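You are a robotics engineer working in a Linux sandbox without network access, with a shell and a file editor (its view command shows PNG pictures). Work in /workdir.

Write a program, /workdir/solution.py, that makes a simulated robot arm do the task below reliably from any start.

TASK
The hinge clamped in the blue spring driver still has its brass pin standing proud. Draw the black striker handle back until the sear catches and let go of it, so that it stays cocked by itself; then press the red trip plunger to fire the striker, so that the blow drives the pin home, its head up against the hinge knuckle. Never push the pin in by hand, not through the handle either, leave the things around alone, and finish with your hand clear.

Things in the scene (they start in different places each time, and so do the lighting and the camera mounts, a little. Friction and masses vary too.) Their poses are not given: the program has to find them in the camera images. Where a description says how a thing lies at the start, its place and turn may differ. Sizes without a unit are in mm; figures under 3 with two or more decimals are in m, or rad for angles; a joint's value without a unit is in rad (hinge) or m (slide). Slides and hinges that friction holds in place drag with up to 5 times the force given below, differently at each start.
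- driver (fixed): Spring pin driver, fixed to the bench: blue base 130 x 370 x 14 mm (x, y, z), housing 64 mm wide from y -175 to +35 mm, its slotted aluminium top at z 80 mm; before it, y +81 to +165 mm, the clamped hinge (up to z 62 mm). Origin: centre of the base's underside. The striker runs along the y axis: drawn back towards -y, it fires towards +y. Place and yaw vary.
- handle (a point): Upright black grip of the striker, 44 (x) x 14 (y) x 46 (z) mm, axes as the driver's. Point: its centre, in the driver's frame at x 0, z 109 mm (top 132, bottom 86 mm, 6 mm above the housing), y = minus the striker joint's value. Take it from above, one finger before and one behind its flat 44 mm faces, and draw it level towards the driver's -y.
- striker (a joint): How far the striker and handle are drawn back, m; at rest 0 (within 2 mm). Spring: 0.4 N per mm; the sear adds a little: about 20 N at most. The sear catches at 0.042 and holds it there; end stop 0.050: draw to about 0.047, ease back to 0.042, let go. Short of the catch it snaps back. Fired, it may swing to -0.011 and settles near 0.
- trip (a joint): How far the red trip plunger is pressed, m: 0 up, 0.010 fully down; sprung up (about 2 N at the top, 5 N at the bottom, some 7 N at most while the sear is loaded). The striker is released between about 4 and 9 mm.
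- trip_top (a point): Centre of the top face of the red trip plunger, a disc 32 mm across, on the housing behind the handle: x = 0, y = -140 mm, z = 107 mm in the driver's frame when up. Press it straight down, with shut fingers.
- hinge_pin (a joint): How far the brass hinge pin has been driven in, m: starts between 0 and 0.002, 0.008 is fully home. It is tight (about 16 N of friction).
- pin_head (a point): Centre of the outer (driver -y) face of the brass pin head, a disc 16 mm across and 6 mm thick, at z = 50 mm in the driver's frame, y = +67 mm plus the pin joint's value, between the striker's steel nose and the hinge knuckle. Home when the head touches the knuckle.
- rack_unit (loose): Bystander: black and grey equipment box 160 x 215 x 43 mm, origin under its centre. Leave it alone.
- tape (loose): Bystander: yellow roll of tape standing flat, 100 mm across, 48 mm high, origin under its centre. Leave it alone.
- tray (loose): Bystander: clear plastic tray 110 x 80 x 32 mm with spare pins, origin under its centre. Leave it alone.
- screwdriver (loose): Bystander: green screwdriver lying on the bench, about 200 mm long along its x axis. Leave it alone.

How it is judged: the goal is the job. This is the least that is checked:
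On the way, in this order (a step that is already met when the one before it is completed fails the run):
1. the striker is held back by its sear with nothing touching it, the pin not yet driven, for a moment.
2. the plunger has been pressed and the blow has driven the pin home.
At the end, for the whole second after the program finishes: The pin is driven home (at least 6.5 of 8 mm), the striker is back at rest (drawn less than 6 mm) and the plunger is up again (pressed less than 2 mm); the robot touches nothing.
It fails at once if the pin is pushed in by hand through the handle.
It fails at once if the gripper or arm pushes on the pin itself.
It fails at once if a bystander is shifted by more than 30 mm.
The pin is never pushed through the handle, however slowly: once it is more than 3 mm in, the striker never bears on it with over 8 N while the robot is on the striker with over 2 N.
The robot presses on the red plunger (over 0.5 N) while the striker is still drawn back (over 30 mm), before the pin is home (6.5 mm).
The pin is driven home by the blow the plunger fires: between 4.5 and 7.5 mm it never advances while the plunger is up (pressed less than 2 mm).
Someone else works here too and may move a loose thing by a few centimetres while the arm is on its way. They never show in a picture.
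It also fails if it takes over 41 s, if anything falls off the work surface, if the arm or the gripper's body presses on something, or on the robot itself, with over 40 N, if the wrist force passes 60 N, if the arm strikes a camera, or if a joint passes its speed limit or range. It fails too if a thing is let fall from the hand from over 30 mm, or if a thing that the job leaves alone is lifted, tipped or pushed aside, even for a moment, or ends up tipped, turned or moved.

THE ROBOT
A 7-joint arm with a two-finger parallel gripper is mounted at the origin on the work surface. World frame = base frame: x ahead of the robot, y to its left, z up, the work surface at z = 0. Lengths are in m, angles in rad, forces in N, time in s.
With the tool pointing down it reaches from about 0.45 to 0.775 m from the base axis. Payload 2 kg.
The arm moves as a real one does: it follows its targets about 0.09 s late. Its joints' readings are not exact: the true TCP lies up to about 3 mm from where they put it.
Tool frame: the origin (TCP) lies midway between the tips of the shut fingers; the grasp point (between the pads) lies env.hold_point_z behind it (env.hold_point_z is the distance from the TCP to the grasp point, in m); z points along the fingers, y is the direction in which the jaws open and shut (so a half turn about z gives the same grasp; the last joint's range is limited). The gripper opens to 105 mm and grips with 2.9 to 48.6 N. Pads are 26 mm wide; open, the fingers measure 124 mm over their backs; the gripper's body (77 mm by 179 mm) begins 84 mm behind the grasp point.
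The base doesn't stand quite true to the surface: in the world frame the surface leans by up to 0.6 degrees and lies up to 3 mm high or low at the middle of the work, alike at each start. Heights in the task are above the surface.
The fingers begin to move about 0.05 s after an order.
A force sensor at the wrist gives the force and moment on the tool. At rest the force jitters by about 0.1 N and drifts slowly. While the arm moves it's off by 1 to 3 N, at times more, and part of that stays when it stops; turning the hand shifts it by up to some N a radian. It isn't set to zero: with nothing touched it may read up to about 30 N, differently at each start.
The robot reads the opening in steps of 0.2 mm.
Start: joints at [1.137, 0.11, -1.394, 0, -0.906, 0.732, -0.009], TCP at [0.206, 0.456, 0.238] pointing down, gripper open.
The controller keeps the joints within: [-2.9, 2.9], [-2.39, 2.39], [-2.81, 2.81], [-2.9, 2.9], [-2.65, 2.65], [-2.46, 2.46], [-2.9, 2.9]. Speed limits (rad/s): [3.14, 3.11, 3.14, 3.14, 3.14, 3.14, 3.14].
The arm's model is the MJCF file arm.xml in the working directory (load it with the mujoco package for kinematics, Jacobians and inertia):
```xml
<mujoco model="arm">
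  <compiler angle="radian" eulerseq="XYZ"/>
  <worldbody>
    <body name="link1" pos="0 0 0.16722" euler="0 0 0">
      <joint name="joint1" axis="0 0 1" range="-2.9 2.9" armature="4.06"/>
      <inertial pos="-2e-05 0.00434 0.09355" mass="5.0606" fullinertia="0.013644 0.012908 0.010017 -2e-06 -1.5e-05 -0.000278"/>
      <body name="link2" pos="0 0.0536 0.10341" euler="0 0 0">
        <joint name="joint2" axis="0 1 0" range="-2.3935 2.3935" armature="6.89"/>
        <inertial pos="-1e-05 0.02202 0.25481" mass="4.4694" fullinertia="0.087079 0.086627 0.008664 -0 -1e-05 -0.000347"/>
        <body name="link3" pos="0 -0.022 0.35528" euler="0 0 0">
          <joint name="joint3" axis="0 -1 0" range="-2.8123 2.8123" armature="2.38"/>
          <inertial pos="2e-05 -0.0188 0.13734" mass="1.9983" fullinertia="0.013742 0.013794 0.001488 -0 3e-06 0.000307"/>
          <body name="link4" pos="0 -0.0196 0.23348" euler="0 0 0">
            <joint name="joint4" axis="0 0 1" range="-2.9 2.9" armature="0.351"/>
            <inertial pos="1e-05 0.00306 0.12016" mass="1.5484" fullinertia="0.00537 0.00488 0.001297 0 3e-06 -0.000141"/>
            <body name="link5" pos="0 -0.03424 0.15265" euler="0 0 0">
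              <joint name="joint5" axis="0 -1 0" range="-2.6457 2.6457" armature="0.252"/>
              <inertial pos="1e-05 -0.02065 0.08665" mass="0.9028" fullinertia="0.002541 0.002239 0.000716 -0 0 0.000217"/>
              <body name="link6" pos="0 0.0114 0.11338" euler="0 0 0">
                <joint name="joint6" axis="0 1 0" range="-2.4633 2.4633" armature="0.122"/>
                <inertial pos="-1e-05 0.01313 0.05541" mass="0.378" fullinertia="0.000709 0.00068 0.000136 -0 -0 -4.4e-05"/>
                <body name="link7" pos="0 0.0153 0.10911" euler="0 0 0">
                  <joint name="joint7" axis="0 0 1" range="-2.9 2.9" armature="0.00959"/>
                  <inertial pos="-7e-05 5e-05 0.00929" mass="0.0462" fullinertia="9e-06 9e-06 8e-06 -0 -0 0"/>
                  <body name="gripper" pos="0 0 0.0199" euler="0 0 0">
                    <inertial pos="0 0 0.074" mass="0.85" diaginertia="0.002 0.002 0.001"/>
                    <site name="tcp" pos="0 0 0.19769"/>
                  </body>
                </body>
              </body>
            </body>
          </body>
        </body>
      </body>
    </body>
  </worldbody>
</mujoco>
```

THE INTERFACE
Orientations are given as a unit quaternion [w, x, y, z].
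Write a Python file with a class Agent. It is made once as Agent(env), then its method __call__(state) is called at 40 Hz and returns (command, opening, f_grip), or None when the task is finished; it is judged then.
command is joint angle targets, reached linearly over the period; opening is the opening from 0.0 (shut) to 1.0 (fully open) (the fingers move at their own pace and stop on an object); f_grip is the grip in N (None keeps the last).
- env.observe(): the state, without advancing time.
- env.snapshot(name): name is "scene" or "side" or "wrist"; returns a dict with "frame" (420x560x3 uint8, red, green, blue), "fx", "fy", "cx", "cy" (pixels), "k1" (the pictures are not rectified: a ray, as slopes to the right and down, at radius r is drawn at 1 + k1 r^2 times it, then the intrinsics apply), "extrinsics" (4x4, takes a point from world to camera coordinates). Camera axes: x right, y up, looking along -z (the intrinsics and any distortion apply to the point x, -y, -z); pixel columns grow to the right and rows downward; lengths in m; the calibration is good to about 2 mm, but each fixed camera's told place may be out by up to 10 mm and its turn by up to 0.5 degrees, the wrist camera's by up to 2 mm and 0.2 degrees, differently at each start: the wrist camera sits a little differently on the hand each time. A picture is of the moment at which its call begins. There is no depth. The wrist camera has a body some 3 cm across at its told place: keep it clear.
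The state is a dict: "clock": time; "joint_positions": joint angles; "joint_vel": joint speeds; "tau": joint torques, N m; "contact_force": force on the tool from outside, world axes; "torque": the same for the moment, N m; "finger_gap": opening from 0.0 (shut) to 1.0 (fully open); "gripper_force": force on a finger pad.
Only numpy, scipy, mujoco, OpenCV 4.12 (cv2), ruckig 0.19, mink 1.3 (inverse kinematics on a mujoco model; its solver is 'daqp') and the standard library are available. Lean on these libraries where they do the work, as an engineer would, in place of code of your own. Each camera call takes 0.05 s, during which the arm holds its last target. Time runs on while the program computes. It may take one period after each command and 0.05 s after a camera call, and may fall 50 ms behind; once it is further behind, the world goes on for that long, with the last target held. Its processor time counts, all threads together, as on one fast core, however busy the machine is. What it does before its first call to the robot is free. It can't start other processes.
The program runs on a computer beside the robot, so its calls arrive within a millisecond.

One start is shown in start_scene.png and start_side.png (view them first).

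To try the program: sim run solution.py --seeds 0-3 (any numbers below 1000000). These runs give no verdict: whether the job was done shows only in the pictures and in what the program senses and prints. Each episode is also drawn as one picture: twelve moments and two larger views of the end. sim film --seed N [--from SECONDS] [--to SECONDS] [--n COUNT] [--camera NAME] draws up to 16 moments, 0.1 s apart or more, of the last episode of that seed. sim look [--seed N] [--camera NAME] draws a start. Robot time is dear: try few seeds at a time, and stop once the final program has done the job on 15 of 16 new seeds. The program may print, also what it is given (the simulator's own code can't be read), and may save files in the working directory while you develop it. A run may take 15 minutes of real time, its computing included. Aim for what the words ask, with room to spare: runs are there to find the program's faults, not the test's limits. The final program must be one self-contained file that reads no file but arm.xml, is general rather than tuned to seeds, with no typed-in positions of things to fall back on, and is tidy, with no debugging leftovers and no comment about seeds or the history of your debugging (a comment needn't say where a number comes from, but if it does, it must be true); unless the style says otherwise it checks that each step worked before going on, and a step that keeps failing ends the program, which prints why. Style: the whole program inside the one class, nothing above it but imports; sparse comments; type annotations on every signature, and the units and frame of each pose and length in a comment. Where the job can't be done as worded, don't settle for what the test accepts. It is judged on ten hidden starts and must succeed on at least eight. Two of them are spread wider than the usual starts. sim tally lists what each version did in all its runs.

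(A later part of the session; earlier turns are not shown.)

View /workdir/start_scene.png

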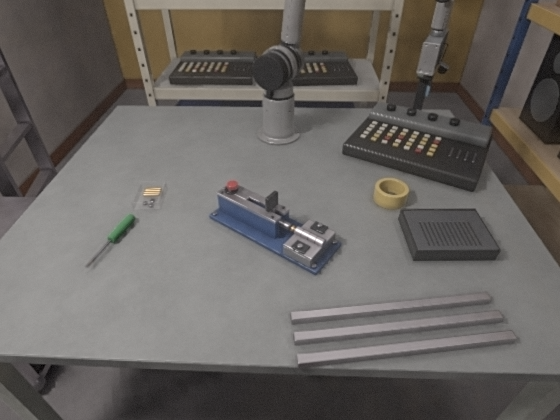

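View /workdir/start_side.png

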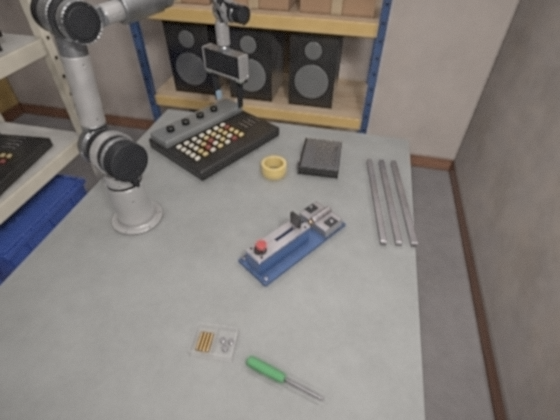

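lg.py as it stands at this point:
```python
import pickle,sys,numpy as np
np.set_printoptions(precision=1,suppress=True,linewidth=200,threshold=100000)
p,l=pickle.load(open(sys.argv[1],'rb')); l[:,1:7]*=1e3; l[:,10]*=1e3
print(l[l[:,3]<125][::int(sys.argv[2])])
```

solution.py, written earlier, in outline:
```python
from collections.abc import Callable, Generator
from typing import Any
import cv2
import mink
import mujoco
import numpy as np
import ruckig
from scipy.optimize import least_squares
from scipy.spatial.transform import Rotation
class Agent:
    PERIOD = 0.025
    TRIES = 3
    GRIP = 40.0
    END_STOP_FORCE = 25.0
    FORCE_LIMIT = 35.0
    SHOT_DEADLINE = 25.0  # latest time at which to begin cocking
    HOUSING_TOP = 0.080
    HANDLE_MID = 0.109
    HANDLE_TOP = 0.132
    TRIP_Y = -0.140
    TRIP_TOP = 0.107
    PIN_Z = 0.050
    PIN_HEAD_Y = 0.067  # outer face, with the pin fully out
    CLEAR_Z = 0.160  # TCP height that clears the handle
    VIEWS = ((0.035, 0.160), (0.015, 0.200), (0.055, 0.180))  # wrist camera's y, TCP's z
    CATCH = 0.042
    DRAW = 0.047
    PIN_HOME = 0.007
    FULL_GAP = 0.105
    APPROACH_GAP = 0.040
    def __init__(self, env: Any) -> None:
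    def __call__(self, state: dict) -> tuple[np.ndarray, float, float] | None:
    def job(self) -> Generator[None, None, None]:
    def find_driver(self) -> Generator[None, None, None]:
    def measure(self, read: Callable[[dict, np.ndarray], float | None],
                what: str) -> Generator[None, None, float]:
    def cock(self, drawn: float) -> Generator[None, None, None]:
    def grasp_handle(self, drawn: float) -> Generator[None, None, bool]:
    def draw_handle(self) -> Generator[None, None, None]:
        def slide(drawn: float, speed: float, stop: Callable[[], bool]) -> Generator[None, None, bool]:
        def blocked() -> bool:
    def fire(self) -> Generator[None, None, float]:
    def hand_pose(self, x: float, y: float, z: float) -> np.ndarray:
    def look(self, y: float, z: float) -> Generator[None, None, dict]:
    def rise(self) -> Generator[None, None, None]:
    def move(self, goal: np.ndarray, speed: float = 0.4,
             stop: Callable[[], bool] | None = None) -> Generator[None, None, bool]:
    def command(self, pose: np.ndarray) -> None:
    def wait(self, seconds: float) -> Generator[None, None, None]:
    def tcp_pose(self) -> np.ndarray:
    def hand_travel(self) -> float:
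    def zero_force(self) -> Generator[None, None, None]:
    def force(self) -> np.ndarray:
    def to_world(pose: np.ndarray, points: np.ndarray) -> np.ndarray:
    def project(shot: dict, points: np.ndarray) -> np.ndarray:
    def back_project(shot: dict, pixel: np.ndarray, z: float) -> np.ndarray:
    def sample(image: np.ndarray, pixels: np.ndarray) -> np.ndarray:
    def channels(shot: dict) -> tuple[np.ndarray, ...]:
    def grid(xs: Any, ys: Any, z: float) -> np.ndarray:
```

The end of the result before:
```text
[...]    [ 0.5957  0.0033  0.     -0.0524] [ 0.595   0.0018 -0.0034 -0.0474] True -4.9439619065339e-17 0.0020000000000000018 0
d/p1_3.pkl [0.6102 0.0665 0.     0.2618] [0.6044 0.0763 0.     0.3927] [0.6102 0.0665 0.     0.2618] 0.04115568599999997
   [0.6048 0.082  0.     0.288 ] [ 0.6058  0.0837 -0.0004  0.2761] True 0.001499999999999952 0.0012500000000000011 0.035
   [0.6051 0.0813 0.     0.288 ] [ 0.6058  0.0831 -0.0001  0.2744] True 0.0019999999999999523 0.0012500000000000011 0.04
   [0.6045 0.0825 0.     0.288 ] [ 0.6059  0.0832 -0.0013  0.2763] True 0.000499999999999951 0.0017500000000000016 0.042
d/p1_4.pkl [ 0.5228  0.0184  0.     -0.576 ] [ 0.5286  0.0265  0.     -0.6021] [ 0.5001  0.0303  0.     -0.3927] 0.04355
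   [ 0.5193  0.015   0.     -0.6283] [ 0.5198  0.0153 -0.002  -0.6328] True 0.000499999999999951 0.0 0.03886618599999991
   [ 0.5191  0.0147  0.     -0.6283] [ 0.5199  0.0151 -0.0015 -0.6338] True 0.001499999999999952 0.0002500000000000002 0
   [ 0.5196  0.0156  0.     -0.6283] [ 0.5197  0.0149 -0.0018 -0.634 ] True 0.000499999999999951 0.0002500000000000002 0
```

```bash
cd /workdir; rm d/r_*; (cat solution.py tail.py; echo "Agent.DRAW=0.041; Agent.PIN_HOME=0.02; Agent.VIEWS=Agent.VIEWS[1:]+Agent.VIEWS[:1]") > fault.py; sim run fault.py --seeds 9
cat > kin.py <<'E'
import numpy as np, itertools
from solution import Agent
class E:
    hold_point_z=.0115
    def observe(s): return dict(joint_positions=[1.137,.11,-1.394,0,-.906,.732,-.009])
    def snapshot(s,n): return None
worst=0
for x,y,yaw in itertools.product((.36,.55,.72),(-.25,0,.25),(-1.4,-.7,0,.7,1.4,3)):
    a=Agent(E()); a.driver=np.array([x,y,0,yaw]); Q=[a.commanded.q]
    try:
        for g in (lambda:a.look(*a.VIEWS[0]),lambda:a.move(a.hand_pose(0,0,.16)),lambda:a.move(a.hand_pose(0,-.06,.1)),lambda:a.move(a.hand_pose(0,-.14,.09))):
            for _ in g(): Q.append(a.commanded.q)
    except RuntimeError as e: print(x,y,yaw,e,np.hypot(*a.target[:2]).round(3))
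    v=abs(np.diff(Q,axis=0)).max()*40; worst=max(worst,v)
    if v>2 or abs(np.array(Q)[:,6]).max()>2.8: print(x,y,yaw,v,abs(np.array(Q)).max(0).round(2))
print(worst)
E
python3 kin.py
```

```text
seed 9: ran (33.0 s)
  peaks (forces smoothed over 0.04 s; joint_speed as a share of its limit): {'wrist_N': 17.9, 'joint_speed': 0.36}
  printed:
    handle t=2.9 [ 6.153e-01 -4.010e-02 -5.000e-04  5.044e-01] 0.5
    handle t=10.8 [ 0.6159 -0.0401 -0.001   0.5025] 42.0
    handle t=16.8 [ 0.6157 -0.04   -0.0007  0.5033] 2.0
    pin t=17.3 [ 0.6157 -0.0402 -0.001   0.5043] 8.25
    handle t=25.1 [ 0.6154 -0.0405 -0.001   0.5072] 42.0
    handle t=31.1 [ 0.6154 -0.0398  0.      0.5032] -0.0
    pin t=31.6 [ 0.6158 -0.0406 -0.0016  0.5042] 8.75
    Stopped: no time is left for another blow.
    d/r_21236158.pkl
seed 9 drawn, picture: /workdir/pics/film_14_9.png
1 run
0.72 -0.25 0.7 the driver is out of reach 0.846
0.72 -0.25 0.7 5.530498632562297 [1.14 1.43 1.68 0.   0.97 1.76 1.1 ]
0.72 -0.25 1.4 the driver is out of reach 0.845
0.72 -0.25 1.4 5.32898553031858 [1.14 1.43 1.68 0.   0.97 1.76 1.86]
0.72 0 1.4 the driver is out of reach 0.847
0.72 0 1.4 6.814438344453181 [1.14 1.44 1.57 0.   0.93 1.76 1.51]
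0.72 0.25 1.4 the driver is out of reach 0.846
0.72 0.25 1.4 5.964616447428561 [1.14 1.43 1.43 0.   0.91 1.76 1.14]
6.814438344453181
```

```bash
cd /workdir; rm d/r_*; (cat solution.py tail.py; echo "Agent.DRAW=0.0385") > fault.py; sim run fault.py --seeds 10; python3 lg.py d/r_* 8 | head -45; sed -n 1,255p solution.py
```

```text
seed 10: ran (35.4 s)
  peaks (forces smoothed over 0.04 s; joint_speed as a share of its limit): {'wrist_N': 18.24, 'joint_speed': 0.35}
  printed:
    handle t=3.0 [ 0.5542 -0.0973 -0.0038 -0.3604] 0.5
    handle t=13.6 [ 0.5545 -0.0971 -0.0034 -0.3623] -0.0
    handle t=24.2 [ 0.5545 -0.0973 -0.0038 -0.362 ] -0.5
    handle t=34.0 [ 0.5543 -0.0973 -0.0037 -0.362 ] -0.5
    Stopped: the striker does not stay cocked.
    d/r_21277027.pkl
seed 10 drawn, picture: /workdir/pics/film_15_10.png
1 run
[[  4.6  -0.   -3.5 122.9   0.5  -4.3 134.6  -0.5  -2.1  -0.3  40.    0. ]
 [  4.8  -0.   -3.5 103.8   0.2  -4.4 113.3  -0.6   0.4  -0.5  40.    0. ]
 [  5.   -0.   -3.5  99.5  -0.7  -4.2  99.1  -0.3   0.2  -0.5  40.    0. ]
 [  5.2  -0.   -3.5  99.5  -0.4  -3.5  98.8  -0.2  -0.2  -0.   40.    0. ]
 [  5.4  -0.   -3.5  99.5  -0.4  -3.5  98.8   0.1   0.   -0.   39.4   0. ]
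 [  5.6  -0.   -3.5  99.5  -0.4  -3.5  98.8   0.1   0.   -0.   26.8   0. ]
 [  5.8  -0.   -3.5  99.5  -0.4  -3.5  98.8   0.1   0.2   0.2  13.8  40. ]
 [  6.   -0.   -3.5  99.5  -0.4  -3.4  98.8   0.1   0.5  -0.2  13.8  40. ]
 [  6.2  -0.   -5.5  99.5  -0.4  -3.4  98.8  -0.    0.6  -0.2  13.8  40. ]
 [  6.4  -0.  -16.   99.5  -0.4  -6.3  98.8  -3.5   2.2   0.4  13.8  40.1]
 [  6.6  -0.  -26.7  99.5  -0.4 -18.2  98.8  -5.6   6.5  -1.1  13.8  40. ]
 [  6.8  -0.  -37.4  99.5  -0.4 -26.8  98.8  -5.4  13.2  -0.5  13.8  40. ]
 [  7.   -0.  -42.   99.5  -0.5 -35.2  98.8  -5.4  13.6  -0.7  13.8  40. ]
 [  7.2  -0.  -44.4  99.5  -0.5 -36.7  98.8  -5.5  15.   -1.   13.8  40. ]
 [  7.4  -0.  -45.2  99.5  -0.5 -39.6  98.8  -5.6  15.4  -0.7  13.8  40. ]
 [  7.6  -0.  -45.1  99.5  -0.5 -39.6  98.8  -5.7  15.7  -0.8  13.8  40. ]
 [  7.8  -0.  -42.   99.5  -0.5 -39.6  98.8  -5.3  15.6  -0.5  13.8  40. ]
 [  8.   -0.  -38.8  99.5  -0.5 -39.2  98.8  -4.5  12.7  -1.   13.8  39.9]
 [  8.2  -0.  -35.6  99.5  -0.5 -36.4  98.8  -2.8  12.6  -1.6  13.8  39.9]
 [  8.4  -0.  -34.1  99.5  -0.5 -33.6  98.8  -0.6  11.8  -2.2  13.8  39.9]
 [  8.6  -0.  -41.2  99.5  -0.5 -33.3  98.8  -1.5  13.2  -1.9  13.8  40. ]
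 [  8.8  -0.  -42.8  99.5  -0.4 -36.2  98.8  -6.2  14.6   0.9  13.8  40. ]
 [  9.   -0.  -46.   99.5  -0.5 -38.1  98.8  -7.2  15.5   2.3  13.8  40. ]
 [  9.2   0.  -49.2  99.5  -0.5 -41.3  98.8  -6.3  15.4   0.1  13.8  40. ]
 [  9.4  -0.  -48.8  99.5  -0.5 -43.5  98.7  -6.4  12.8   0.1  13.8  40. ]
 [  9.6  -0.  -47.6  99.5  -0.5 -43.5  98.8  -6.4  12.9   0.2  13.8  40. ]
 [  9.8  -0.  -44.4  99.5  -0.5 -43.5  98.7  -6.4  12.7   0.4  13.8  40. ]
 [ 10.   -0.  -41.2  99.5  -0.5 -42.3  98.8  -4.1  10.9  -0.5  13.8  39.9]
 [ 10.2  -0.  -38.   99.5  -0.6 -38.8  98.8  -0.8  13.1  -2.   13.8  39.9]
 [ 10.4  -0.  -34.8  99.5  -0.5 -35.8  98.8   2.2  11.9  -2.9  13.8  39.9]
 [ 10.6  -0.  -32.9  99.5  -0.5 -33.4  98.8   2.3  11.4  -4.   13.8  39.9]
 [ 10.8  -0.  -24.7  99.5  -0.5 -28.8  98.8   3.9  11.3  -7.2  13.8  39.9]
 [ 11.    0.  -16.1  99.5  -0.4 -20.6  98.9   3.1   8.8  -8.3  13.8  39.9]
 [ 11.2  -0.   -7.6  99.5  -0.4 -12.7  98.8   2.3   3.5  -6.3  13.8  39.9]
 [ 11.4  -0.   -5.   99.5  -0.4  -6.   98.9   1.    1.2  -8.3  13.8  40. ]
 [ 11.6  -0.   -5.   99.5   1.1  -5.8 100.6   0.2   0.2   0.   35.6   0. ]
 [ 11.8  -0.   -5.   99.5   0.9  -5.4 100.5   0.4   0.4   0.3  39.9   0. ]
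 [ 12.   -0.   -5.  102.9   0.5  -5.3  99.9   0.6  -0.3  -0.3  40.    0. ]
 [ 15.2   0.   -3.  120.4   0.3  -2.7 131.8  -0.4   0.    0.4  40.    0. ]
 [ 15.4   0.   -3.  102.1   0.   -2.9 110.8   0.5   0.8   1.4  40.    0. ]
 [ 15.6   0.   -3.   99.5  -0.8  -3.   98.8   0.1  -0.3  -0.2  40.    0. ]
 [ 15.8   0.   -3.   99.5  -0.4  -2.9  98.8   0.3  -0.    0.2  40.    0. ]
 [ 16.    0.   -3.   99.5  -0.3  -2.9  98.9  -0.1  -0.3   0.1  38.2   0. ]
 [ 16.2   0.   -3.   99.5  -0.4  -2.9  98.8  -0.2  -0.2  -0.   25.2   0. ]
 [ 16.4   0.   -3.   99.5  -0.4  -2.9  98.9  -0.1   0.4  -0.2  13.8  40. ]
from collections.abc import Callable, Generator
from typing import Any

import cv2
import mink
import mujoco
import numpy as np
import ruckig
from scipy.optimize import least_squares
from scipy.spatial.transform import Rotation


class Agent:
    """Cocks the spring driver, fires it with the trip plunger and checks that the pin is home.

    Lengths are in m, angles in rad, forces in N, times in s. A pose is (x, y, z, yaw) in the
    world frame: of the driver's origin, or of the TCP with the tool pointing down.
    """

    PERIOD = 0.025
    TRIES = 3
    GRIP = 40.0
    END_STOP_FORCE = 25.0
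    FORCE_LIMIT = 35.0
    SHOT_DEADLINE = 25.0  # latest time at which to begin cocking

    # Heights and places, m, driver frame
    HOUSING_TOP = 0.080
    HANDLE_MID = 0.109
    HANDLE_TOP = 0.132
    TRIP_Y = -0.140
    TRIP_TOP = 0.107
    PIN_Z = 0.050
    PIN_HEAD_Y = 0.067  # outer face, with the pin fully out
    CLEAR_Z = 0.160  # TCP height that clears the handle
    VIEWS = ((0.035, 0.160), (0.015, 0.200), (0.055, 0.180))  # wrist camera's y, TCP's z

    # Joint travels and gripper openings, m
    CATCH = 0.042
    DRAW = 0.047
    PIN_HOME = 0.007
    FULL_GAP = 0.105
    APPROACH_GAP = 0.040

    def __init__(self, env: Any) -> None:
        self.env = env
        model = mujoco.MjModel.from_xml_path("arm.xml")
        self.commanded = mink.Configuration(model)
        self.measured = mink.Configuration(model)
        self.tcp_task = mink.FrameTask("tcp", "site", position_cost=1.0, orientation_cost=0.5)
        self.posture_task = mink.PostureTask(model, cost=1e-3)
        self.limits = [mink.ConfigurationLimit(model)]
        self.state = env.observe()
        self.commanded.update(np.array(self.state["joint_positions"]))
        self.posture_task.set_target_from_configuration(self.commanded)
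        self.target = self.tcp_pose()  # commanded TCP pose, world frame
        self.driver = np.zeros(4)  # driver pose, world frame, set by find_driver
        self.gap = self.APPROACH_GAP  # commanded opening, m
        self.tare = np.zeros(3)  # N, world axes
        self.steps = self.job()

    def __call__(self, state: dict) -> tuple[np.ndarray, float, float] | None:
        self.state = state
        try:
            next(self.steps)
        except StopIteration:
            return None
        return self.commanded.q, self.gap / self.FULL_GAP, self.GRIP

    # ---- The job

    def job(self) -> Generator[None, None, None]:
        try:
            yield from self.find_driver()
            drawn = yield from self.measure(self.read_striker, "handle")
            for _ in range(self.TRIES):
                yield from self.cock(drawn)
                drawn = yield from self.fire()
                pin = yield from self.measure(self.read_pin, "pin")
                if pin >= self.PIN_HOME:
                    print(f"Done: pin in by {pin * 1e3:.1f} mm, striker at {drawn * 1e3:.1f} mm.")
                    return
            raise RuntimeError(f"the pin is in by only {pin * 1e3:.1f} mm after {self.TRIES} blows")
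        except RuntimeError as why:
            print(f"Stopped: {why}.")

    def find_driver(self) -> Generator[None, None, None]:
        for _ in range(self.TRIES):
            guess = self.search([self.env.snapshot("scene"), self.env.snapshot("side")])
            if guess is not None:
                break
            yield from self.wait(0.2)
        else:
            raise RuntimeError("the fixed cameras do not show the driver")
        self.driver = guess
        for view in self.VIEWS:
            shot = yield from self.look(*view)
            guess = self.search([shot])
            if guess is not None:
                pose, good = self.fit_edges(shot, guess)
                self.driver = pose if good else guess
                if good:
                    return
        raise RuntimeError("the wrist camera cannot fix the driver's pose")

    def measure(self, read: Callable[[dict, np.ndarray], float | None],
                what: str) -> Generator[None, None, float]:
        """The travel, m, that read finds in a wrist picture."""
        for view in self.VIEWS:
            shot = yield from self.look(*view)
            pose, good = self.fit_edges(shot, self.driver)
            travel = read(shot, pose) if good else None
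            if travel is not None:
                self.driver = pose
                return travel
        raise RuntimeError(f"the wrist camera cannot make out the {what}")

    def cock(self, drawn: float) -> Generator[None, None, None]:
        """drawn: the striker's present travel, m."""
        for _ in range(self.TRIES):
            if self.state["clock"] > self.SHOT_DEADLINE:
                raise RuntimeError("no time is left for another blow")
            if (yield from self.grasp_handle(drawn)):
                yield from self.draw_handle()
            self.gap = self.APPROACH_GAP
            yield from self.wait(0.5)
            yield from self.rise()
            drawn = yield from self.measure(self.read_striker, "handle")
            if drawn > self.CATCH - 0.005:
                return
        raise RuntimeError("the striker does not stay cocked")

    def grasp_handle(self, drawn: float) -> Generator[None, None, bool]:
        """drawn: the striker's travel, m."""
        y = -drawn - 0.003  # m, driver frame; behind centre, so closing cannot push the pin
        self.gap = self.APPROACH_GAP
        yield from self.move(self.hand_pose(0.0, y, self.CLEAR_Z))
        yield from self.zero_force()
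        grasp = self.hand_pose(0.0, y, self.HANDLE_MID - self.env.hold_point_z + 0.002)
        if (yield from self.move(grasp, 0.1, lambda: self.force()[2] > 8.0)):
            return False
        yield from self.zero_force()
        for gap in np.linspace(self.APPROACH_GAP, 0.0, 24):
            self.gap = gap
            yield
        yield from self.wait(0.2)
        return 0.010 < self.state["finger_gap"] * self.FULL_GAP < 0.018

    def draw_handle(self) -> Generator[None, None, None]:
        """Leaves the handle unloaded: on the sear or, failing that, near its rest."""
        z = self.target[2] - self.driver[2]  # m, driver frame

        def slide(drawn: float, speed: float, stop: Callable[[], bool]) -> Generator[None, None, bool]:
            """Heads for the striker travel drawn, m, at speed, m/s."""
            return self.move(self.hand_pose(0.0, -drawn, z), speed, stop)

        def blocked() -> bool:
            return self.force()[1] > self.END_STOP_FORCE or np.linalg.norm(self.force()) > self.FORCE_LIMIT

        # The arm yields under the spring, so aim past the mark and stop on the measured travel.
        for mark in (self.DRAW, self.DRAW + 0.004):
            if (yield from slide(self.CATCH, 0.05, blocked)):
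                break
            yield from slide(mark + 0.012, 0.015, lambda: blocked() or self.hand_travel() > mark)
            yield from self.wait(0.2)
            if (yield from slide(self.CATCH - 0.008, 0.015, lambda: self.force()[1] < 6.0)):
                yield from self.wait(0.15)
                return
        yield from slide(0.005, 0.04, lambda: self.force()[1] < -5.0)

    def fire(self) -> Generator[None, None, float]:
        """Returns the striker's travel after the blow, m."""
        for _ in range(self.TRIES):
            self.gap = 0.0
            yield from self.move(self.hand_pose(0.0, self.TRIP_Y, self.CLEAR_Z))
            yield from self.move(self.hand_pose(0.0, self.TRIP_Y, self.TRIP_TOP + 0.009), 0.15)
            yield from self.zero_force()
            bottom = self.hand_pose(0.0, self.TRIP_Y, self.TRIP_TOP - 0.017)
            yield from self.move(bottom, 0.012, lambda: self.force()[2] > 12.0)
            yield from self.wait(0.4)
            yield from self.rise()
            drawn = yield from self.measure(self.read_striker, "handle")
            if drawn < 0.006:
                return drawn
        raise RuntimeError("the plunger does not release the striker")

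    # ---- Motion

    def hand_pose(self, x: float, y: float, z: float) -> np.ndarray:
        """World TCP pose at (x, y, z), m in the driver frame, the jaws along the striker."""
        azimuth = np.arctan2(self.driver[1], self.driver[0])
        turn = (self.driver[3] - azimuth + np.pi) % (2 * np.pi) - np.pi
        if abs(turn) > 2.2:
            turn -= np.copysign(np.pi, turn)
        return np.append(self.to_world(self.driver, np.array([x, y, z])), azimuth + turn)

    def look(self, y: float, z: float) -> Generator[None, None, dict]:
        """Wrist picture from over the striker's axis: camera at y, TCP at z, m in the driver frame."""
        side = np.cos(self.hand_pose(0.0, 0.0, 0.0)[3] - self.driver[3])
        yield from self.move(self.hand_pose(-0.078 * side, y + 0.015 * side, z))
        yield from self.wait(0.3)
        return self.env.snapshot("wrist")

    def rise(self) -> Generator[None, None, None]:
        goal = self.target.copy()  # world TCP pose
        goal[2] = self.driver[2] + self.CLEAR_Z
        yield from self.move(goal, 0.2)

    def move(self, goal: np.ndarray, speed: float = 0.4,
             stop: Callable[[], bool] | None = None) -> Generator[None, None, bool]:
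        """Moves straight to the world TCP pose goal at speed, m/s; True if stop cut it short."""
        limits = ruckig.InputParameter(4)
        limits.current_position = self.target.tolist()
        limits.target_position = goal.tolist()
        limits.max_velocity = [speed] * 3 + [1.2]
        limits.max_acceleration = [1.0] * 3 + [3.0]
        limits.max_jerk = [6.0] * 3 + [20.0]
        limits.synchronization = ruckig.Synchronization.Phase
        path = ruckig.Trajectory(4)
        ruckig.Ruckig(4).calculate(limits, path)
        for t in np.arange(self.PERIOD, path.duration + self.PERIOD, self.PERIOD):
            if stop is not None and stop():
                # The arm lags, so take back the last moments of the command.
                self.command(np.array(path.at_time(max(t - 4 * self.PERIOD, 0.0))[0]))
                yield
                return True
            self.command(np.array(path.at_time(min(t, path.duration))[0]))
            yield
        return False

    def command(self, pose: np.ndarray) -> None:
        """pose: TCP pose, world frame."""
        down = mink.SO3.from_z_radians(pose[3]) @ mink.SO3.from_y_radians(np.pi)
        self.tcp_task.set_target(mink.SE3.from_rotation_and_translation(down, pose[:3]))
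        for _ in range(3):
            step = mink.solve_ik(self.commanded, [self.tcp_task, self.posture_task], 1.0, "daqp",
                                 damping=1e-4, limits=self.limits)
            self.commanded.integrate_inplace(step, 1.0)
        if np.linalg.norm(self.tcp_task.compute_error(self.commanded)[:3]) > 0.005:
            raise RuntimeError("the driver is out of reach")
        self.target = pose

    def wait(self, seconds: float) -> Generator[None, None, None]:
        for _ in range(round(seconds / self.PERIOD)):
            yield

    def tcp_pose(self) -> np.ndarray:
        """Measured TCP pose, world frame."""
        self.measured.update(np.array(self.state["joint_positions"]))
        tcp = self.measured.get_transform_frame_to_world("tcp", "site").as_matrix()
        return np.append(tcp[:3, 3], np.arctan2(-tcp[0, 1], tcp[1, 1]))

    def hand_travel(self) -> float:
        """How far the measured TCP lies behind the handle's rest, m along the driver's -y."""
        return -Rotation.from_euler("z", -self.driver[3]).apply(self.tcp_pose()[:3] - self.driver[:3])[1]
```

```bash
cd /workdir; sim run solution.py --seeds 100-107 | grep -v printed
```

```text
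seed 100: ran (19.4 s)
  peaks (forces smoothed over 0.04 s; joint_speed as a share of its limit): {'wrist_N': 21.05, 'joint_speed': 0.29}
    Done: pin in by 7.8 mm, striker at 1.0 mm.
seed 101: ran (19.4 s)
  peaks (forces smoothed over 0.04 s; joint_speed as a share of its limit): {'wrist_N': 18.52, 'joint_speed': 0.38}
    Done: pin in by 8.0 mm, striker at 1.0 mm.
seed 102: ran (19.17 s)
  peaks (forces smoothed over 0.04 s; joint_speed as a share of its limit): {'wrist_N': 21.82, 'joint_speed': 0.27}
    Done: pin in by 7.3 mm, striker at 1.5 mm.
seed 103: ran (19.45 s)
  peaks (forces smoothed over 0.04 s; joint_speed as a share of its limit): {'wrist_N': 19.25, 'joint_speed': 0.39}
    Done: pin in by 8.0 mm, striker at 1.0 mm.
seed 104: ran (19.2 s)
  peaks (forces smoothed over 0.04 s; joint_speed as a share of its limit): {'wrist_N': 20.22, 'joint_speed': 0.27}
    Done: pin in by 7.3 mm, striker at 1.0 mm.
seed 105: ran (19.02 s)
  peaks (forces smoothed over 0.04 s; joint_speed as a share of its limit): {'wrist_N': 20.14, 'joint_speed': 0.29}
    Done: pin in by 7.8 mm, striker at 1.0 mm.
seed 106: ran (19.3 s)
  peaks (forces smoothed over 0.04 s; joint_speed as a share of its limit): {'wrist_N': 19.09, 'joint_speed': 0.38}
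    Done: pin in by 7.5 mm, striker at 1.5 mm.
seed 107: ran (19.07 s)
  peaks (forces smoothed over 0.04 s; joint_speed as a share of its limit): {'wrist_N': 19.89, 'joint_speed': 0.37}
    Done: pin in by 8.5 mm, striker at 1.5 mm.
seed 100 drawn, picture: /workdir/pics/film_23_100.png
seed 101 drawn, picture: /workdir/pics/film_23_101.png
seed 102 drawn, picture: /workdir/pics/film_23_102.png
seed 103 drawn, picture: /workdir/pics/film_23_103.png
seed 104 drawn, picture: /workdir/pics/film_23_104.png
seed 105 drawn, picture: /workdir/pics/film_23_105.png
seed 106 drawn, picture: /workdir/pics/film_23_106.png
seed 107 drawn, picture: /workdir/pics/film_23_107.png
8 run
```

```bash
cd /workdir; cat > ends.py <<'E'
import sys,cv2,numpy as np
T=[]
for f in sys.argv[1:]:
    i=cv2.imread(f); T.append(cv2.resize(i[745:905,130:400],None,fx=3,fy=3,interpolation=cv2.INTER_CUBIC)[40:440,:600]); cv2.putText(T[-1],f[-7:-4],(5,25),0,.8,(0,255,255),2)
cv2.imwrite('m.png',np.vstack([np.hstack(T[:4]),np.hstack(T[4:])]))
E
python3 ends.py pics/film_23_*
```

View /workdir/m.png

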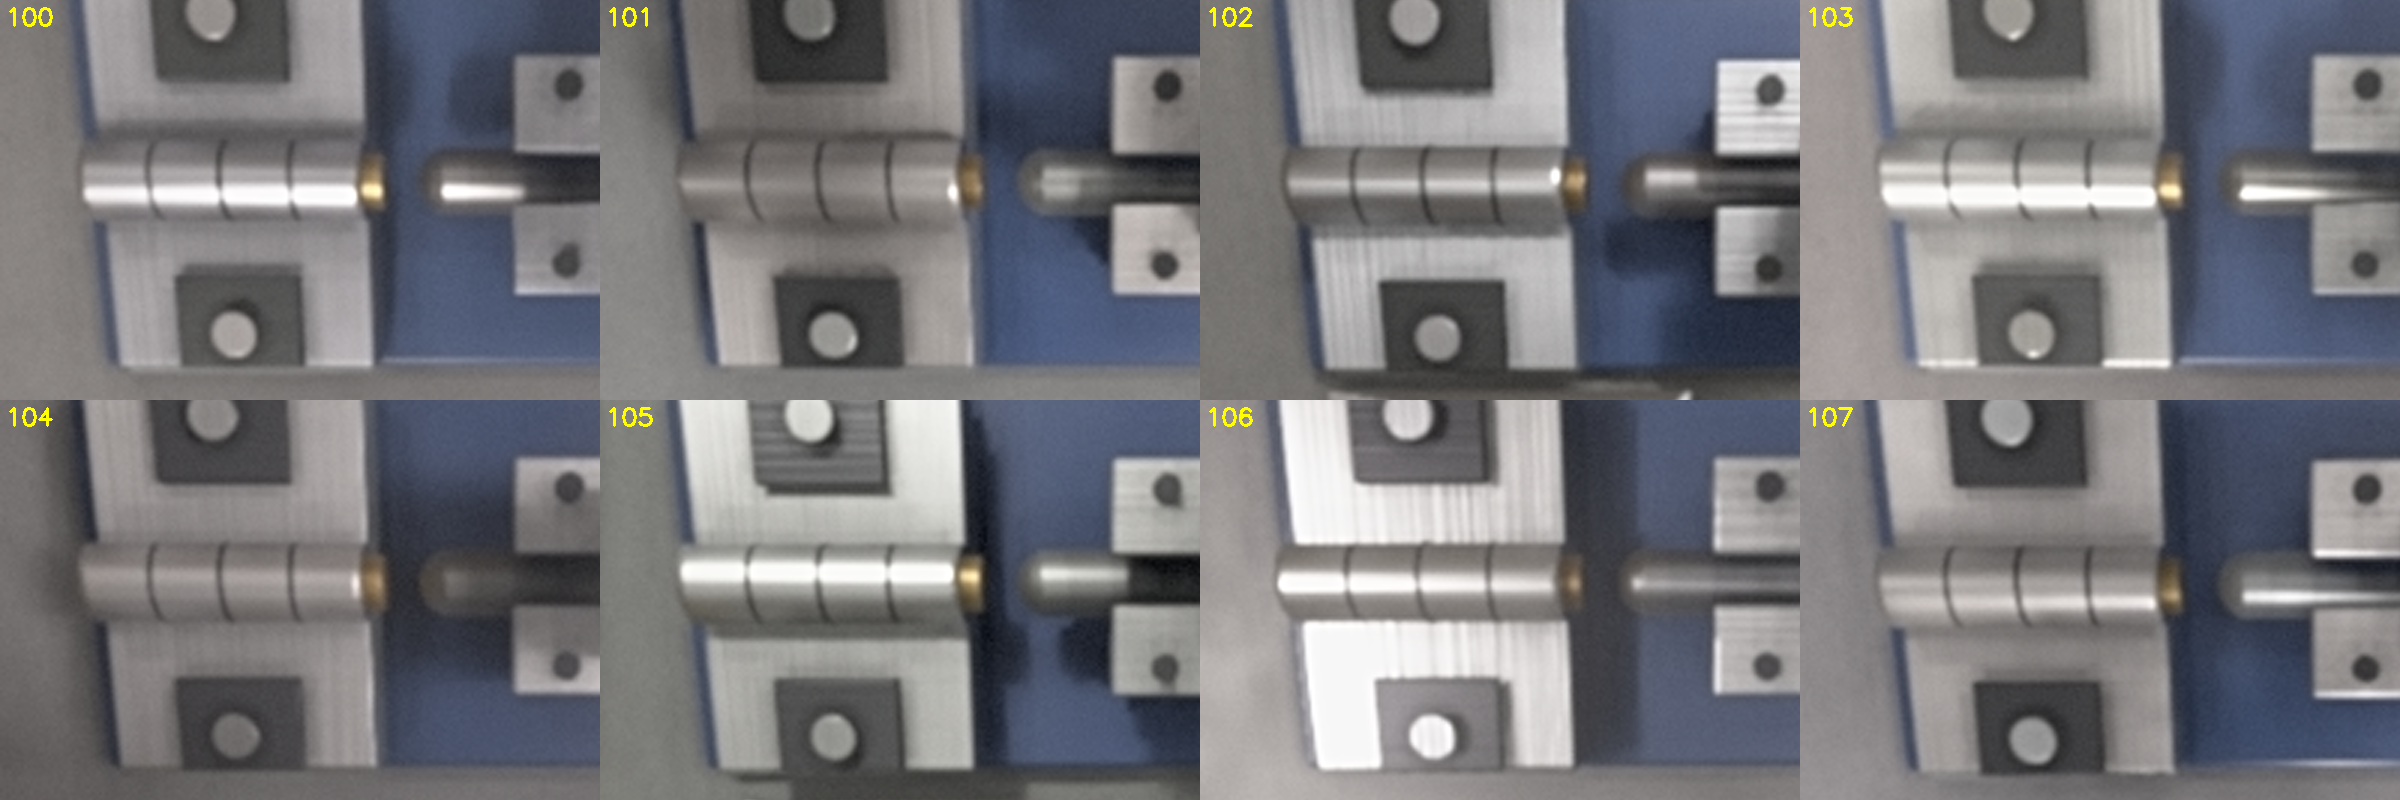

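```bash
cd /workdir; sim run solution.py --seeds 108-115 | grep -v printed | tee out.txt; python3 ends.py $(grep -o '/workdir/pics/film.*png' out.txt); cp $(grep -o '/workdir/pics/film.*png' out.txt | tail -1) m2.png; sim tally
```

View /workdir/m.png

View /workdir/m2.png

```text
seed 108: ran (19.1 s)
  peaks (forces smoothed over 0.04 s; joint_speed as a share of its limit): {'wrist_N': 19.18, 'joint_speed': 0.39}
    Done: pin in by 7.8 mm, striker at 1.5 mm.
seed 109: ran (19.0 s)
  peaks (forces smoothed over 0.04 s; joint_speed as a share of its limit): {'wrist_N': 20.23, 'joint_speed': 0.3}
    Done: pin in by 7.5 mm, striker at 1.5 mm.
seed 110: ran (19.27 s)
  peaks (forces smoothed over 0.04 s; joint_speed as a share of its limit): {'wrist_N': 19.17, 'joint_speed': 0.37}
    Done: pin in by 7.8 mm, striker at 1.0 mm.
seed 111: ran (19.52 s)
  peaks (forces smoothed over 0.04 s; joint_speed as a share of its limit): {'wrist_N': 18.9, 'joint_speed': 0.4}
    Done: pin in by 7.5 mm, striker at 1.0 mm.
seed 112: ran (19.65 s)
  peaks (forces smoothed over 0.04 s; joint_speed as a share of its limit): {'wrist_N': 18.99, 'joint_speed': 0.36}
    Done: pin in by 7.5 mm, striker at 1.0 mm.
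seed 113: ran (19.37 s)
  peaks (forces smoothed over 0.04 s; joint_speed as a share of its limit): {'wrist_N': 20.08, 'joint_speed': 0.37}
    Done: pin in by 7.0 mm, striker at 0.5 mm.
seed 114: ran (19.12 s)
  peaks (forces smoothed over 0.04 s; joint_speed as a share of its limit): {'wrist_N': 19.7, 'joint_speed': 0.37}
    Done: pin in by 8.3 mm, striker at 1.5 mm.
seed 115: ran (19.27 s)
  peaks (forces smoothed over 0.04 s; joint_speed as a share of its limit): {'wrist_N': 19.61, 'joint_speed': 0.4}
    Done: pin in by 7.8 mm, striker at 1.5 mm.
seed 108 drawn, picture: /workdir/pics/film_31_108.png
seed 109 drawn, picture: /workdir/pics/film_31_109.png
seed 110 drawn, picture: /workdir/pics/film_31_110.png
seed 111 drawn, picture: /workdir/pics/film_31_111.png
seed 112 drawn, picture: /workdir/pics/film_31_112.png
seed 113 drawn, picture: /workdir/pics/film_31_113.png
seed 114 drawn, picture: /workdir/pics/film_31_114.png
seed 115 drawn, picture: /workdir/pics/film_31_115.png
8 run
version 1, p0.py: 1 runs, on seeds 1; peak wrist force 0 N, highest fall 0 mm, largest shift of a thing to be left alone 0 mm
version 2, p1.py: 4 runs, on seeds 1-4; peak wrist force 1 N, highest fall 0 mm, largest shift of a thing to be left alone 0 mm
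version 3, dev.py: 2 runs, on seeds 1-2; peak wrist force 20 N, highest fall 0 mm, largest shift of a thing to be left alone 0 mm
version 4, dev.py: 6 runs, on seeds 3-8; peak wrist force 21 N, highest fall 0 mm, largest shift of a thing to be left alone 0 mm
version 5, fault.py: 1 runs, on seeds 9; peak wrist force 18 N, highest fall 0 mm, largest shift of a thing to be left alone 0 mm
version 6, fault.py: 1 runs, on seeds 10; peak wrist force 18 N, highest fall 0 mm, largest shift of a thing to be left alone 0 mm
version 7, solution.py as it stands: 16 runs, on seeds 100-115; peak wrist force 22 N, highest fall 0 mm, largest shift of a thing to be left alone 0 mm
```

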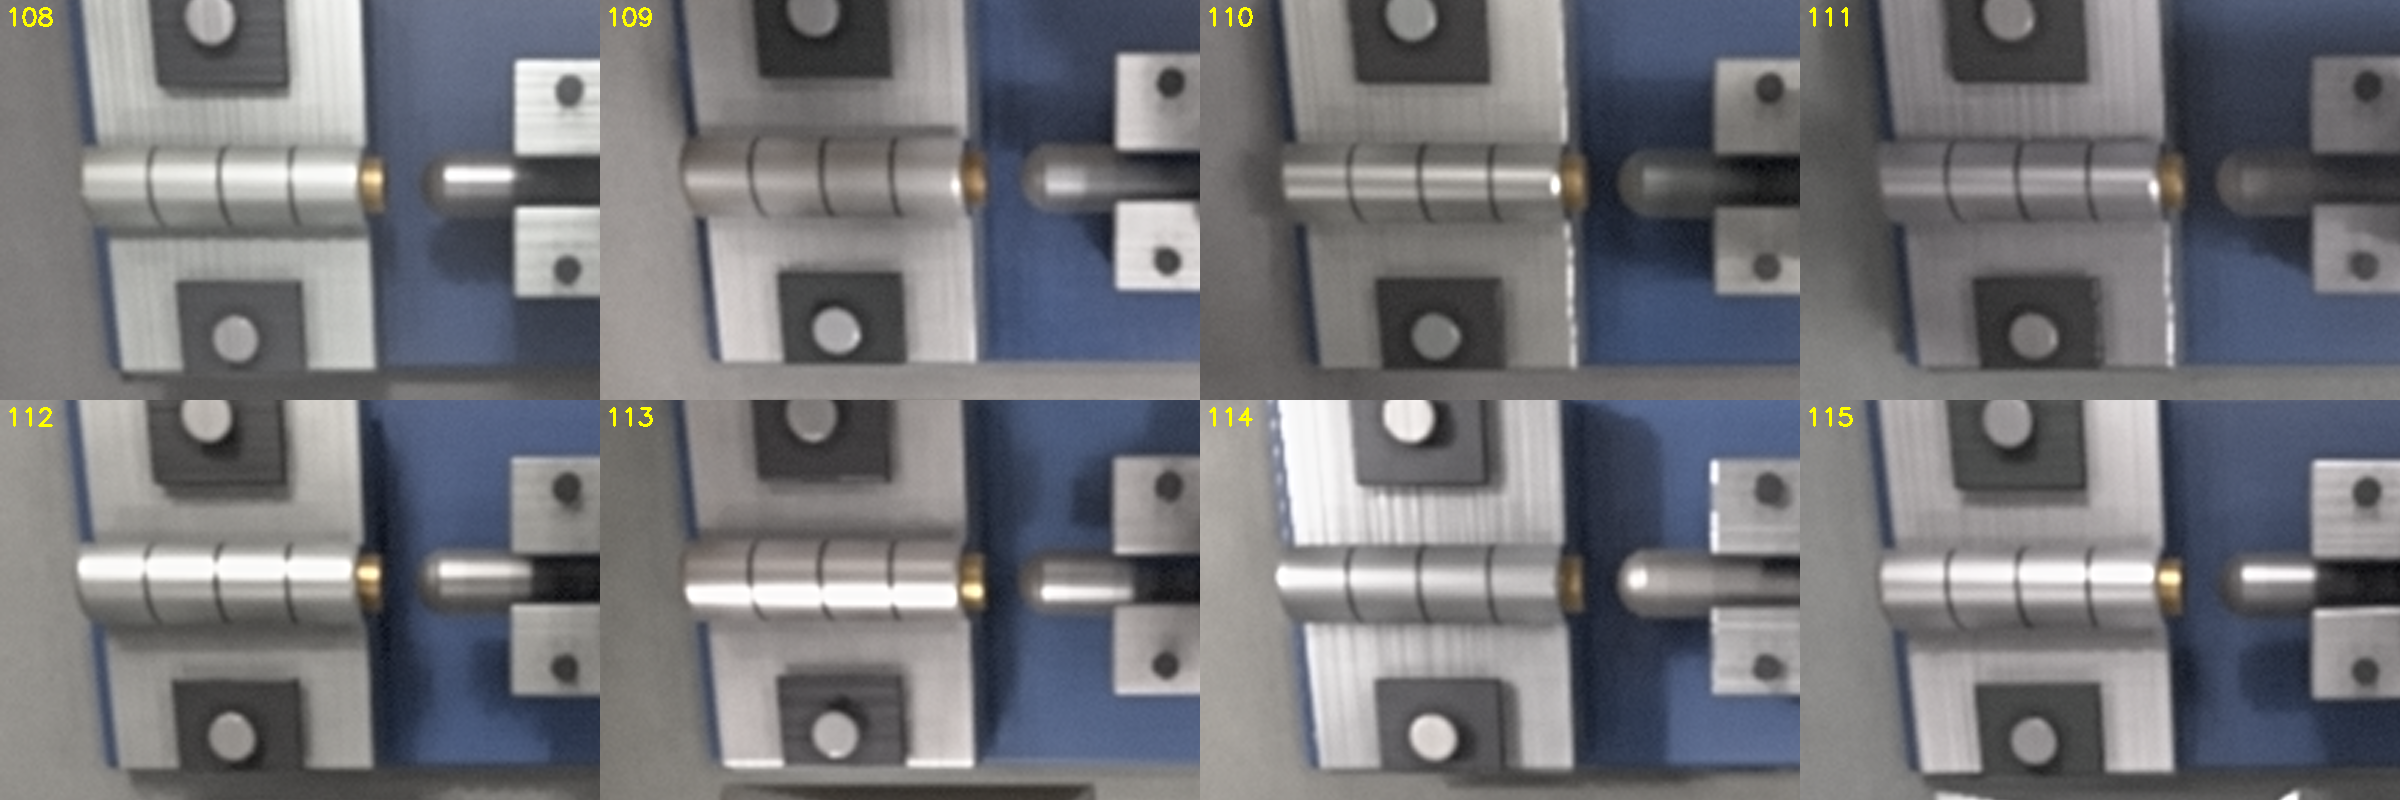

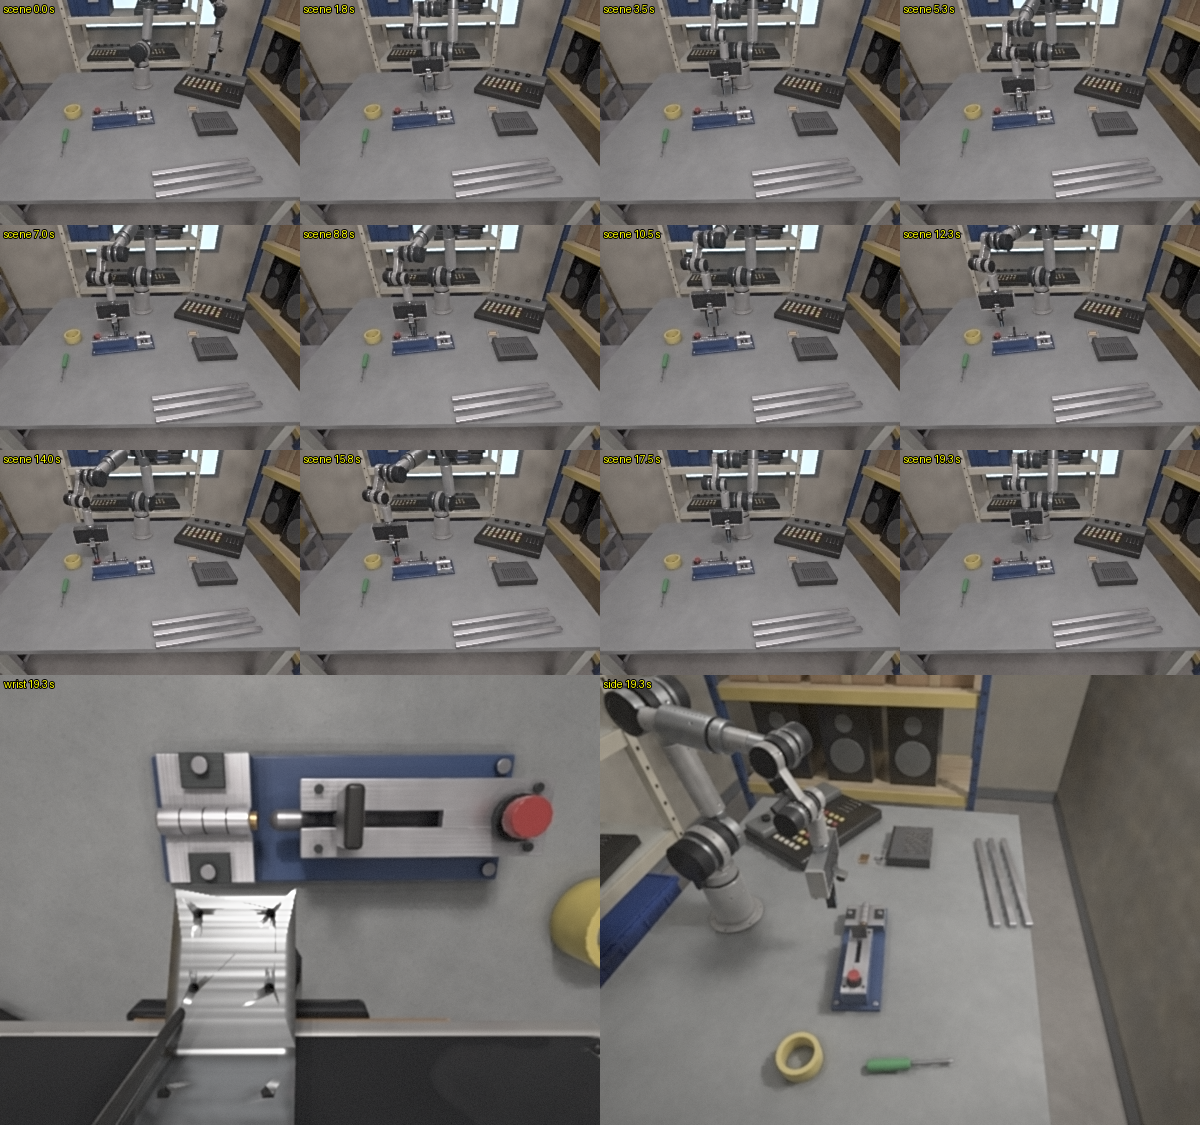

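```bash
cd /workdir; rm -rf d p0.py p1.py dev.py fault.py tail.py off.py aug.py kin.py lg.py sm.py show.py ends.py out.txt m.png m2.png __pycache__; ls
```

```text
arm.xml
pics
solution.py
start_scene.png
start_side.png
```

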